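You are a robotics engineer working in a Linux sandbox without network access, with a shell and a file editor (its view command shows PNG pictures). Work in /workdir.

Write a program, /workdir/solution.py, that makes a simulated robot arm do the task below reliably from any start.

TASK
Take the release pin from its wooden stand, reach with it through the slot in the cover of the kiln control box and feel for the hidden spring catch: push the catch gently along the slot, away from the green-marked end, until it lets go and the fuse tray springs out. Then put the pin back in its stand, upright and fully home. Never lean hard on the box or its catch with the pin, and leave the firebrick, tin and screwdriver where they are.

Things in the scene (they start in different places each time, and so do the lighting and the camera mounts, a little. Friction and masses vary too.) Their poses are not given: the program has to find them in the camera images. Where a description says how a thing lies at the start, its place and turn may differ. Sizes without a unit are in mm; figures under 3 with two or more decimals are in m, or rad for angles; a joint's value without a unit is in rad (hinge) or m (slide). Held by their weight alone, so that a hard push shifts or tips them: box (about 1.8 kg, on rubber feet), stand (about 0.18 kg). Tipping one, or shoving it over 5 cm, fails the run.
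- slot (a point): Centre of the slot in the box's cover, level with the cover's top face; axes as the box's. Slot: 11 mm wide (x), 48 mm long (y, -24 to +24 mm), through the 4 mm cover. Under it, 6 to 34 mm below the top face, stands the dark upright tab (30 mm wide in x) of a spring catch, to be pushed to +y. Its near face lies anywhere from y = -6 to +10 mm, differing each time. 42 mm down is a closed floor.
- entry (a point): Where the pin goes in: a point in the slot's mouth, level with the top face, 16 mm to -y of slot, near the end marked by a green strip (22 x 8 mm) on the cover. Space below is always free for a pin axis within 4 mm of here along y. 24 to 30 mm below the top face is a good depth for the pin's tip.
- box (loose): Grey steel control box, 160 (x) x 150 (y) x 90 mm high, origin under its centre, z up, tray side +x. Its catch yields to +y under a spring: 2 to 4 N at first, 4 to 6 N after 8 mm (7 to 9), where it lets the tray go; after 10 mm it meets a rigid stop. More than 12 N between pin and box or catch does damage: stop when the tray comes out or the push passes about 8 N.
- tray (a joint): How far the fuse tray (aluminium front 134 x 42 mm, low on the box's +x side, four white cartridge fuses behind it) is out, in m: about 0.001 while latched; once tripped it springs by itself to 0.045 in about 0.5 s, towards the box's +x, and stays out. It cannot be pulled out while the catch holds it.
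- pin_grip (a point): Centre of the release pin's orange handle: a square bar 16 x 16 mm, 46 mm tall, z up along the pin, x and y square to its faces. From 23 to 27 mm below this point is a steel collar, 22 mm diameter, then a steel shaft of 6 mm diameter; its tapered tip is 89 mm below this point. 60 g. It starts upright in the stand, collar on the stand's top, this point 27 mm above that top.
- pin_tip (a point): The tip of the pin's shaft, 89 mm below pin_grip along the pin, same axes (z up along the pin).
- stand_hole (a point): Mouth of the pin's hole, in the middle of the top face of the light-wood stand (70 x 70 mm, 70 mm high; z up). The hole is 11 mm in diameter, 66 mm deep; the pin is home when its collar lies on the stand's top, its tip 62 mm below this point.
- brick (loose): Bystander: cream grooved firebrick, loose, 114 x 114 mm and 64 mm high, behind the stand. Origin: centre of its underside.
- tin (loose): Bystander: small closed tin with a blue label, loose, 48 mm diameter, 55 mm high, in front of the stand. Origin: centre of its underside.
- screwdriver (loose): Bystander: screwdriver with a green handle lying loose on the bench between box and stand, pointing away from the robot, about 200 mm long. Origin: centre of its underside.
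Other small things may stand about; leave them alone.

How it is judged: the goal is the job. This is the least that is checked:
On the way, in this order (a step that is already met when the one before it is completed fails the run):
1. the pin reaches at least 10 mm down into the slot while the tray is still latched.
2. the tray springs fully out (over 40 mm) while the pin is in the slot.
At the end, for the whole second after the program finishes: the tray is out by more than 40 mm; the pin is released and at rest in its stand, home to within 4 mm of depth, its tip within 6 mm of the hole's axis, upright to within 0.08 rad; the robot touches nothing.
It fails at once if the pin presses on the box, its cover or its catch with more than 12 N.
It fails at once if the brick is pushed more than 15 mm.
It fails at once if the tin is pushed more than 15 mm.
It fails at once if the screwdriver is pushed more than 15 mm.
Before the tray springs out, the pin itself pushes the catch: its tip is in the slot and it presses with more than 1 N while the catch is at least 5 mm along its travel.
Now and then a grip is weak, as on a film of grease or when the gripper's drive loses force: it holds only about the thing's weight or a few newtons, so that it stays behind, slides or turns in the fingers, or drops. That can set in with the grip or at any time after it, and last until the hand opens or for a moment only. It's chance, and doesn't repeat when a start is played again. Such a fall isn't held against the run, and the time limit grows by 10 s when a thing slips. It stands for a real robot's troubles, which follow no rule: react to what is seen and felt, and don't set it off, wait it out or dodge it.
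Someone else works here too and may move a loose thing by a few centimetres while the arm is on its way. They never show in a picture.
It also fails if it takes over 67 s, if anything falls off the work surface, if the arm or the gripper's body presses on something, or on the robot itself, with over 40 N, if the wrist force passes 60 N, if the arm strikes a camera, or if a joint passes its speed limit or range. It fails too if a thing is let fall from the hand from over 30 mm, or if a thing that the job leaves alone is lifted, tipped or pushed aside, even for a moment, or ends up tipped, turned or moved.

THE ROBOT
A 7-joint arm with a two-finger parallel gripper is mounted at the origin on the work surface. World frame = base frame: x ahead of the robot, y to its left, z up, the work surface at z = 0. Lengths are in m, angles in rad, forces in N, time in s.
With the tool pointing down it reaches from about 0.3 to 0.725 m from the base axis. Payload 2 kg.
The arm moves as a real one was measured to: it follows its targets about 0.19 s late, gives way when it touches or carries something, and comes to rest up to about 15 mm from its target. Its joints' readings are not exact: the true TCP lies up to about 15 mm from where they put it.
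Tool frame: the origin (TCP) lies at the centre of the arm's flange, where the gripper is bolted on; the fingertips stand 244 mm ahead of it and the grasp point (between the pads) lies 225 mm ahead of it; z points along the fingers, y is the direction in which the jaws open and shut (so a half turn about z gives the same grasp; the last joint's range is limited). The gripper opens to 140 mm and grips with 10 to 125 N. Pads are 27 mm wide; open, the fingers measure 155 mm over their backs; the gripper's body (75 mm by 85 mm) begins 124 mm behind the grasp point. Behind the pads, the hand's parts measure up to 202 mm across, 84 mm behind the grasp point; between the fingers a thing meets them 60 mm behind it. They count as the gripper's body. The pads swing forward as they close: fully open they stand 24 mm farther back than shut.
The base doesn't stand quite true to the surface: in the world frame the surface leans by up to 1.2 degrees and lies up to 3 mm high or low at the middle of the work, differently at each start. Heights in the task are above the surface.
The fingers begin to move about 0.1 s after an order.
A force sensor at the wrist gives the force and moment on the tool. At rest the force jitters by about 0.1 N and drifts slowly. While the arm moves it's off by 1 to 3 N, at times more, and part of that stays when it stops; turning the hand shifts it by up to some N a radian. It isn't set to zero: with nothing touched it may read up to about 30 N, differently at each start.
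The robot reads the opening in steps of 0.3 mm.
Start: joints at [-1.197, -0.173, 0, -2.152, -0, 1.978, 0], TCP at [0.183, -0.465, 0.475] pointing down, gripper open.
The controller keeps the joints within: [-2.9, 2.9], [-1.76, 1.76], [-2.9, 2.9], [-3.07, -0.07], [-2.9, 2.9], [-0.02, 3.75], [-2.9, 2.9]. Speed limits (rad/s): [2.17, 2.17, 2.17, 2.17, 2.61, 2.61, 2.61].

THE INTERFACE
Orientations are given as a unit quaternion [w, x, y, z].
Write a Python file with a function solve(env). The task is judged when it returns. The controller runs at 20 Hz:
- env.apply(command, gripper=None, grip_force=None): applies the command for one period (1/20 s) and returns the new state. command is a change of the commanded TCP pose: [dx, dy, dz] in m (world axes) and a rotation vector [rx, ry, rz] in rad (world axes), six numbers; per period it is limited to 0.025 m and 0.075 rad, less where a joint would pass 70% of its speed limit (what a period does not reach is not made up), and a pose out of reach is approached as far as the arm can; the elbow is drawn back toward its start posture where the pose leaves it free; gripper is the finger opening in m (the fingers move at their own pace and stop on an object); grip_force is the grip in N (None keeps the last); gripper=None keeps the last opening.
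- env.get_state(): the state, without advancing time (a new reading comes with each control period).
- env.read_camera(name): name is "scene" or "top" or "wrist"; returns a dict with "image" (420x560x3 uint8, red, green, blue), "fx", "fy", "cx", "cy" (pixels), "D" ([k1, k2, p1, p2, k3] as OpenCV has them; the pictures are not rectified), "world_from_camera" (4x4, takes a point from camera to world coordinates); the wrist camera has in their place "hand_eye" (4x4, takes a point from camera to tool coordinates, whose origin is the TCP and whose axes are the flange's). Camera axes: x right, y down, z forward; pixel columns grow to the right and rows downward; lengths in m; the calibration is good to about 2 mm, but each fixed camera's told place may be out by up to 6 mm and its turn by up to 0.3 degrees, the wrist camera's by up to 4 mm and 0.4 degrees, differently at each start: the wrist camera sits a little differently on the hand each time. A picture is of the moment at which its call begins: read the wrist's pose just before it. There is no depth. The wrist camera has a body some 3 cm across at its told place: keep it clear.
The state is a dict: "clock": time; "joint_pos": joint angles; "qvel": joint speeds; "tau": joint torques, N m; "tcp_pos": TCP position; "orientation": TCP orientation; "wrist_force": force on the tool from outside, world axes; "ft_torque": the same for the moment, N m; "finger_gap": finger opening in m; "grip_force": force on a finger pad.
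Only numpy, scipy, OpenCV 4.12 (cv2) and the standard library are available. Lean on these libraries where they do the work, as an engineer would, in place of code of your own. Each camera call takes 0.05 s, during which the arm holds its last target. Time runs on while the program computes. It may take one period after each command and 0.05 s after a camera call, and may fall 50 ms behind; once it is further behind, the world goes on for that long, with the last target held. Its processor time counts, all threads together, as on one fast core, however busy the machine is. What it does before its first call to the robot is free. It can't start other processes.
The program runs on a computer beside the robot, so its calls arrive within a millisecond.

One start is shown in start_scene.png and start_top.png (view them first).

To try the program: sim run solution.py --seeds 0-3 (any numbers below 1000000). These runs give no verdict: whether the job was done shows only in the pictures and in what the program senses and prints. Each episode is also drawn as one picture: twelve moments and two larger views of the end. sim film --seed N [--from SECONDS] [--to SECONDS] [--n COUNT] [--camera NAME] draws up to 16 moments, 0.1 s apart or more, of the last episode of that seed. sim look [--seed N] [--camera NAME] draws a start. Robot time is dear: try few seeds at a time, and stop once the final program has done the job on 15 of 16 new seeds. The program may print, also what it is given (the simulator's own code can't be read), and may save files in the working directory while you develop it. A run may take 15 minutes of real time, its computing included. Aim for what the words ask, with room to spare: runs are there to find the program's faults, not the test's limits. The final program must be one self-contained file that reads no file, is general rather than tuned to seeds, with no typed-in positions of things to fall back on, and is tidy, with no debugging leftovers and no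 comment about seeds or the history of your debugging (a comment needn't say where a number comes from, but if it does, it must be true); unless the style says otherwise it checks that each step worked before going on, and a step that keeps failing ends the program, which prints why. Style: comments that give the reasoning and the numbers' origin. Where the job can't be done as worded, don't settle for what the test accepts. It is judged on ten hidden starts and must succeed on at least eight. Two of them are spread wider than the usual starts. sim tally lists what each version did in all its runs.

View /workdir/start_scene.png

View /workdir/start_top.png

```bash
cd /workdir; ls -la; sim --help; sim run --help; sim look --help; sim film --help; nproc; python3 -c "import matplotlib; print('mpl')"
```

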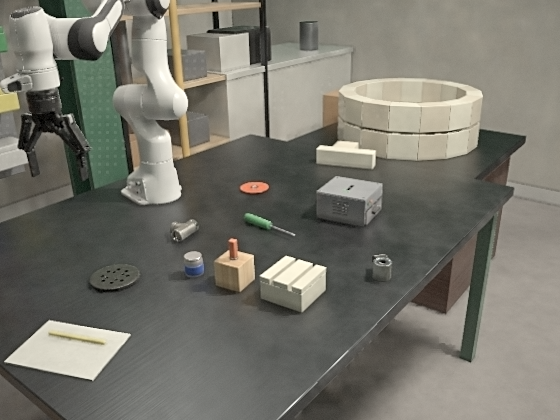

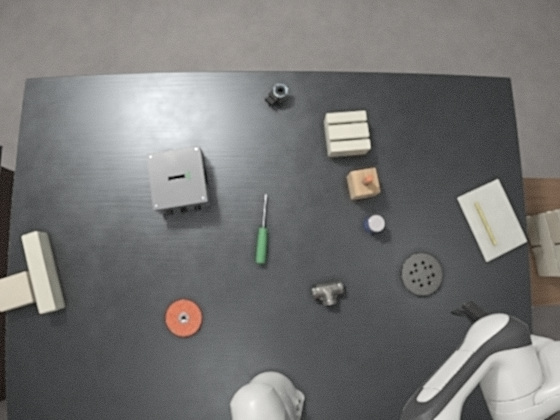

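```text
total 632
drwxr-xr-x  3 agent agent   4096 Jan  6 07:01 .
drwxr-xr-x 23 root  root    4096 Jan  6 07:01 ..
drwxr-xr-x  2 agent agent   4096 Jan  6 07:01 pics
-rw-r--r--  1 agent agent 313015 Jan  1  1970 start_scene.png
-rw-r--r--  1 agent agent 316366 Jan  1  1970 start_top.png
usage: sim [-h] {run,look,film,tally} ...

positional arguments:
  {run,look,film,tally}

options:
  -h, --help            show this help message and exit
usage: sim run [-h] [--seeds SEEDS] [--film] program

positional arguments:
  program

options:
  -h, --help     show this help message and exit
  --seeds SEEDS
  --film
usage: sim look [-h] [--seed SEED] [--camera CAMERA]

options:
  -h, --help       show this help message and exit
  --seed SEED
  --camera CAMERA
usage: sim film [-h] [--seed SEED] [--from START] [--to STOP] [--n N]
                [--camera CAMERA]

options:
  -h, --help       show this help message and exit
  --seed SEED
  --from START
  --to STOP
  --n N
  --camera CAMERA
4
Traceback (most recent call last):
  File "<string>", line 1, in <module>
    import matplotlib; print('mpl')
    ^^^^^^^^^^^^^^^^^
ModuleNotFoundError: No module named 'matplotlib'
```

```bash
cd /workdir; for s in 0 1 2 3 4 5; do sim look --seed $s --camera top; sim look --seed $s --camera scene; done; sim look --seed 0 --camera wrist; ls -la pics; python3 -c "import cv2,scipy,numpy; print(cv2.__version__, scipy.__version__, numpy.__version__)"
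```

```text
picture: /workdir/pics/look_1.png
picture: /workdir/pics/look_2.png
picture: /workdir/pics/look_3.png
picture: /workdir/pics/look_4.png
picture: /workdir/pics/look_5.png
picture: /workdir/pics/look_6.png
picture: /workdir/pics/look_7.png
picture: /workdir/pics/look_8.png
picture: /workdir/pics/look_9.png
picture: /workdir/pics/look_10.png
picture: /workdir/pics/look_11.png
picture: /workdir/pics/look_12.png
picture: /workdir/pics/look_13.png
total 4020
drwxr-xr-x 2 agent agent   4096 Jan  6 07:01 .
drwxr-xr-x 3 agent agent   4096 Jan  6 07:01 ..
-rw-r--r-- 1 agent agent 322678 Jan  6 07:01 look_1.png
-rw-r--r-- 1 agent agent 304657 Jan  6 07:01 look_10.png
-rw-r--r-- 1 agent agent 327592 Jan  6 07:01 look_11.png
-rw-r--r-- 1 agent agent 317707 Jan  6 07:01 look_12.png
-rw-r--r-- 1 agent agent 293591 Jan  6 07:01 look_13.png
-rw-r--r-- 1 agent agent 312084 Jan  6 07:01 look_2.png
-rw-r--r-- 1 agent agent 316814 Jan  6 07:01 look_3.png
-rw-r--r-- 1 agent agent 310856 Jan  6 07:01 look_4.png
-rw-r--r-- 1 agent agent 319352 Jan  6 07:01 look_5.png
-rw-r--r-- 1 agent agent 315205 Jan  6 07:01 look_6.png
-rw-r--r-- 1 agent agent 324386 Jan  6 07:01 look_7.png
-rw-r--r-- 1 agent agent 308623 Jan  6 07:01 look_8.png
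-rw-r--r-- 1 agent agent 313646 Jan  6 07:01 look_9.png
4.12.0 1.16.1 2.3.5
```

```bash
cd /workdir; mkdir -p dev; cat > dev/m.py <<'E'
import sys,cv2,numpy as np
out,cols=sys.argv[1],int(sys.argv[2])
ims=[cv2.imread(f) for f in sys.argv[3:]]
while len(ims)%cols: ims.append(np.zeros_like(ims[0]))
cv2.imwrite(out,np.vstack([np.hstack(ims[i:i+cols]) for i in range(0,len(ims),cols)]))
E
python3 dev/m.py dev/a.png 3 pics/look_{1,3,5,7,9,11}.png;python3 dev/m.py dev/b.png 3 pics/look_{2,4,6,8,10,13}.png
```

View /workdir/dev/a.png

View /workdir/dev/b.png

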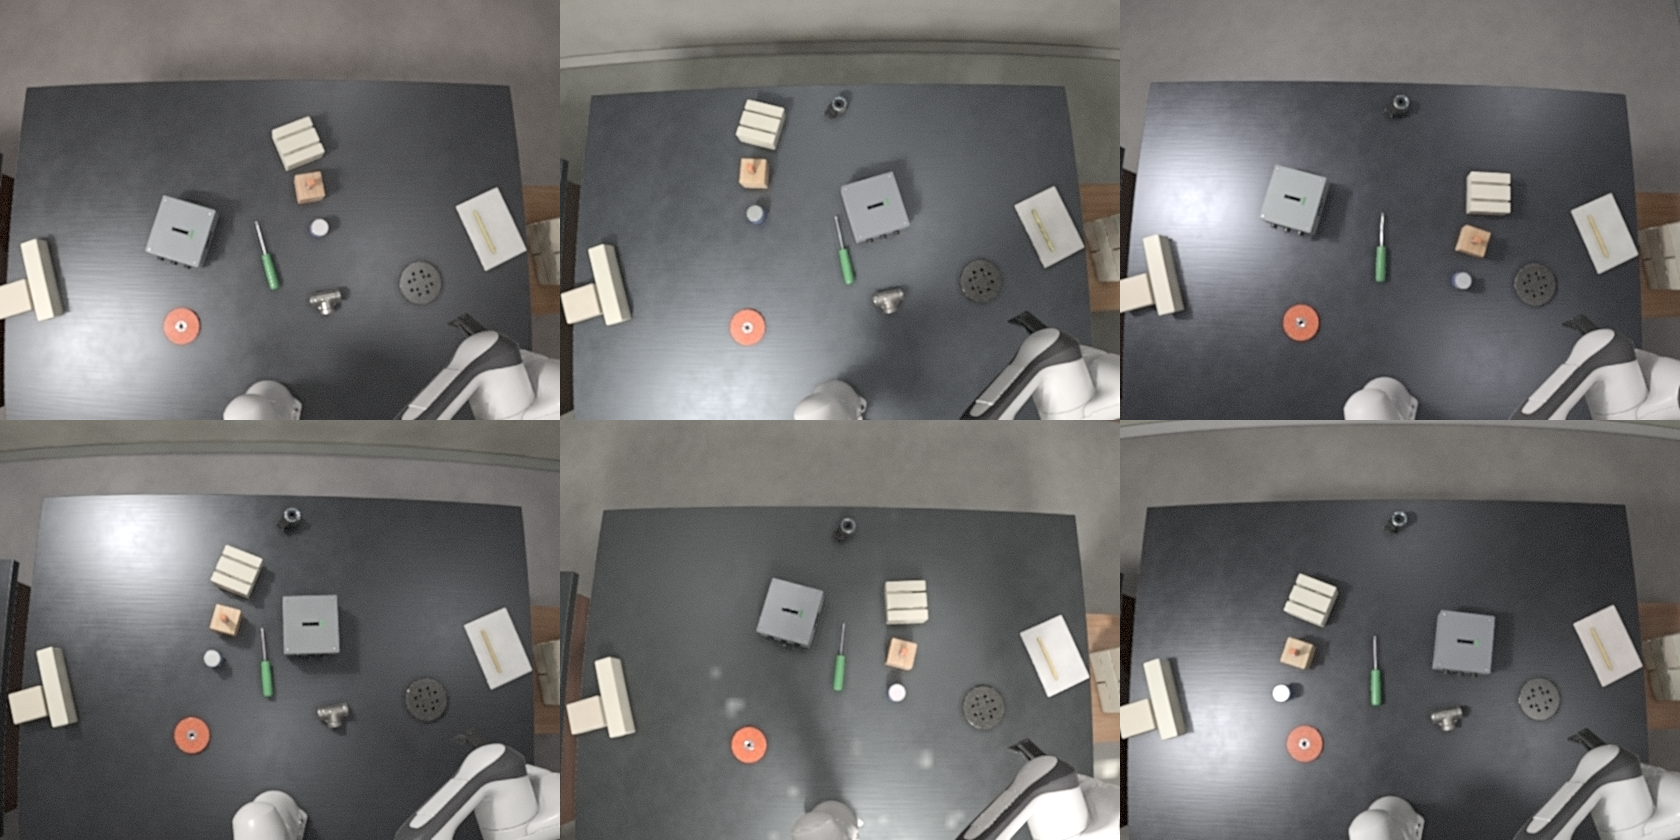

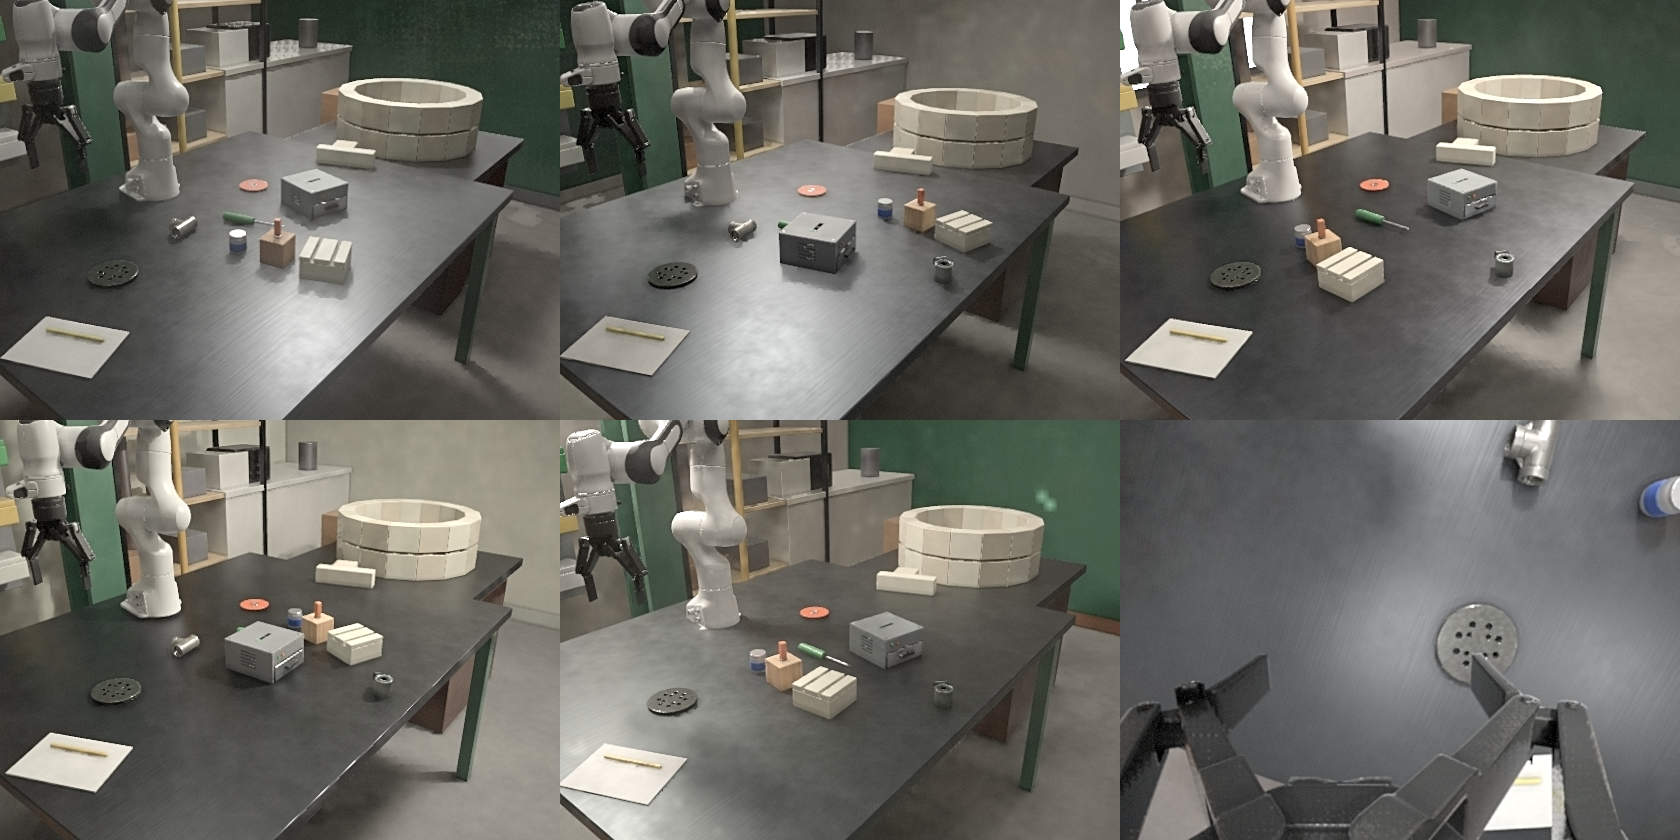

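```bash
cd /workdir; cat > dev/p0.py <<'E'
import numpy as np, pickle, os
def solve(env):
    np.set_printoptions(precision=4,suppress=True)
    s=env.get_state(); print(s)
    d={}
    for n in ['top','scene','wrist']:
        c=env.read_camera(n); d[n]=c
        print(n,{k:v for k,v in c.items() if k!='image'})
    d['s']=s
    i=0
    while os.path.exists(f'/workdir/dev/start{i}.pkl'): i+=1
    pickle.dump(d,open(f'/workdir/dev/start{i}.pkl','wb'))
    print(os.getcwd(), dir(env))
E
time sim run dev/p0.py --seeds 0-1; ls dev
```

```text
seed 0: ran (1.45 s)
  peaks (forces smoothed over 0.04 s; joint_speed as a share of its limit): {'wrist_N': 0.06, 'joint_speed': 0.0}
  printed:
    {'clock': 0.0, 'joint_pos': array([-1.197 , -0.1742,  0.0002, -2.151 , -0.    ,  1.9786,  0.    ]), 'qvel': array([-0.0023, -0.0015, -0.002 , -0.0001,  0.0011,  0.0046,  0.0004]), 'tau': array([ -0.1467, -24.8991,  -0.3281,  23.7295,   0.6516,   2.5012,
            -0.0343]), 'tcp_pos': array([ 0.1827, -0.4655,  0.4759]), 'orientation': array([ 0.0005,  0.8262, -0.5633,  0.0007]), 'wrist_force': array([  7.2818,  13.9714, -23.4005]), 'ft_torque': array([ 0.4354, -0.0169,  0.1236]), 'grip_force': 0.0, 'finger_gap': 0.139988}
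    top {'fx': 416.33436207779624, 'fy': 416.33436207779624, 'cx': 274.45008458441015, 'cy': 210.27600512957596, 'D': array([-0.1285,  0.    ,  0.    ,  0.    ,  0.    ]), 'world_from_camera': array([[-0.0073, -0.9886,  0.1502,  0.3776],
           [-0.9999,  0.0086,  0.008 , -0.0303],
           [-0.0092, -0.1502, -0.9886,  1.2153],
           [ 0.    ,  0.    ,  0.    ,  1.    ]])}
    scene {'fx': 540.8183495055038, 'fy': 540.8183495055038, 'cx': 280.11868019421814, 'cy': 213.81640706514028, 'D': array([-0.0658,  0.    ,  0.    ,  0.    ,  0.    ]), 'world_from_camera': array([[ 0.7932,  0.2492, -0.5556,  1.3955],
           [ 0.6089, -0.3125,  0.7291, -1.1299],
           [ 0.0081, -0.9166, -0.3996,  0.7014],
           [ 0.    ,  0.    ,  0.    ,  1.    ]])}
    wrist {'fx': 301.7296701254673, 'fy': 301.7296701254673, 'cx': 273.8743270267488, 'cy': 209.47891166907166, 'D': array([-0.039,  0.   ,  0.   ,  0.   ,  0.   ]), 'hand_eye': array([[-0.0009,  0.977 ,  0.2133, -0.0706],
           [-1.    , -0.0009,  0.0003, -0.0189],
           [ 0.0005, -0.2133,  0.977 ,  0.0195],
           [ 0.    ,  0.    ,  0.    ,  1.    ]])}
    /workdir ['MotionError', '__class__', '__delattr__', '__dict__', '__dir__', '__doc__', '__eq__', '__format__', '__ge__', '__getattribute__', '__getstate__', '__gt__', '__hash__', '__init__', '__init_subclass__', '__le__', '__lt__', '__module__', '__ne__', '__new__', '__reduce__', '__reduce_ex__', '__repr__', '__setattr__', '__sizeof__', '__str__', '__subclasshook__', '__weakref__', 'apply', 'get_state', 'read_camera']
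seed 1: ran (1.45 s)
  peaks (forces smoothed over 0.04 s; joint_speed as a share of its limit): {'wrist_N': 0.05, 'joint_speed': 0.0}
  printed:
    {'clock': 0.0, 'joint_pos': array([-1.197 , -0.1742,  0.0001, -2.151 ,  0.    ,  1.9786, -0.    ]), 'qvel': array([-0.0019, -0.0004,  0.0023,  0.0018,  0.0012,  0.0013,  0.0011]), 'tau': array([  0.374 , -25.0312,   0.2936,  23.7278,   0.6926,   2.4963,
            -0.0375]), 'tcp_pos': array([ 0.1827, -0.4655,  0.4759]), 'orientation': array([ 0.0005,  0.8262, -0.5633,  0.0007]), 'wrist_force': array([  2.0739, -13.3365,  -6.0346]), 'ft_torque': array([ 0.0307, -0.0094,  0.0158]), 'grip_force': 0.0, 'finger_gap': 0.139988}
    top {'fx': 416.33436207779624, 'fy': 416.33436207779624, 'cx': 274.45008458441015, 'cy': 210.27600512957596, 'D': array([-0.1285,  0.    ,  0.    ,  0.    ,  0.    ]), 'world_from_camera': array([[-0.02  , -0.9895,  0.1429,  0.3801],
           [-0.9998,  0.0201, -0.0004, -0.0048],
           [-0.0025, -0.1429, -0.9897,  1.2366],
           [ 0.    ,  0.    ,  0.    ,  1.    ]])}
    scene {'fx': 540.8183495055038, 'fy': 540.8183495055038, 'cx': 280.11868019421814, 'cy': 213.81640706514028, 'D': array([-0.0658,  0.    ,  0.    ,  0.    ,  0.    ]), 'world_from_camera': array([[ 0.7973,  0.2233, -0.5608,  1.4091],
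           [ 0.6035, -0.3036,  0.7373, -1.1427],
           [-0.0056, -0.9263, -0.3768,  0.6599],
           [ 0.    ,  0.    ,  0.    ,  1.    ]])}
    wrist {'fx': 301.7296701254673, 'fy': 301.7296701254673, 'cx': 273.8743270267488, 'cy': 209.47891166907166, 'D': array([-0.039,  0.   ,  0.   ,  0.   ,  0.   ]), 'hand_eye': array([[-0.0009,  0.977 ,  0.2133, -0.0706],
           [-1.    , -0.0009,  0.0003, -0.0189],
           [ 0.0005, -0.2133,  0.977 ,  0.0195],
           [ 0.    ,  0.    ,  0.    ,  1.    ]])}
    /workdir ['MotionError', '__class__', '__delattr__', '__dict__', '__dir__', '__doc__', '__eq__', '__format__', '__ge__', '__getattribute__', '__getstate__', '__gt__', '__hash__', '__init__', '__init_subclass__', '__le__', '__lt__', '__module__', '__ne__', '__new__', '__reduce__', '__reduce_ex__', '__repr__', '__setattr__', '__sizeof__', '__str__', '__subclasshook__', '__weakref__', 'apply', 'get_state', 'read_camera']
2 run
a.png
b.png
m.py
p0.py
start0.pkl
start1.pkl

real	0m3.066s
user	0m0.026s
sys	0m0.007s
```

```bash
cd /workdir; cat > dev/crop.py <<'E'
import cv2,numpy as np
L=[(1,182,232),(3,315,207),(5,175,200),(7,310,205),(9,230,192),(11,345,222),(1,310,187),(3,193,172),(5,352,241),(7,226,200),(9,341,234),(11,177,233)]
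o=[cv2.resize(cv2.imread(f'pics/look_{i}.png')[y-45:y+45,x-45:x+45],None,fx=4,fy=4,interpolation=cv2.INTER_CUBIC) for i,x,y in L]
cv2.imwrite('dev/a.png',np.vstack([np.hstack(o[i:i+4]) for i in (0,4,8)]))
for i,x,y in L[6:]:
    h=cv2.cvtColor(cv2.imread(f'pics/look_{i}.png'),cv2.COLOR_BGR2HSV)
    print(h[y+8,x],h[y-2,x],h[y-3,x+2],h[y-3,x-2])
E
python3 dev/crop.py
```

View /workdir/dev/a.png

```text
[ 14  74 210] [ 11  97 198] [ 11 107 196] [ 11  91 214]
[ 15  79 226] [ 12 108 170] [ 14 104 150] [ 11 107 220]
[ 15  85 188] [ 12  91 176] [ 11 100 194] [ 14  85 179]
[ 16  62 231] [ 11 106 159] [ 13  74 193] [ 10 102 219]
[ 15  66 249] [  9  83 219] [  9  97 248] [ 11  77 185]
[ 17  59 223] [ 11 109 124] [ 14  73 146] [ 10 101 181]
```

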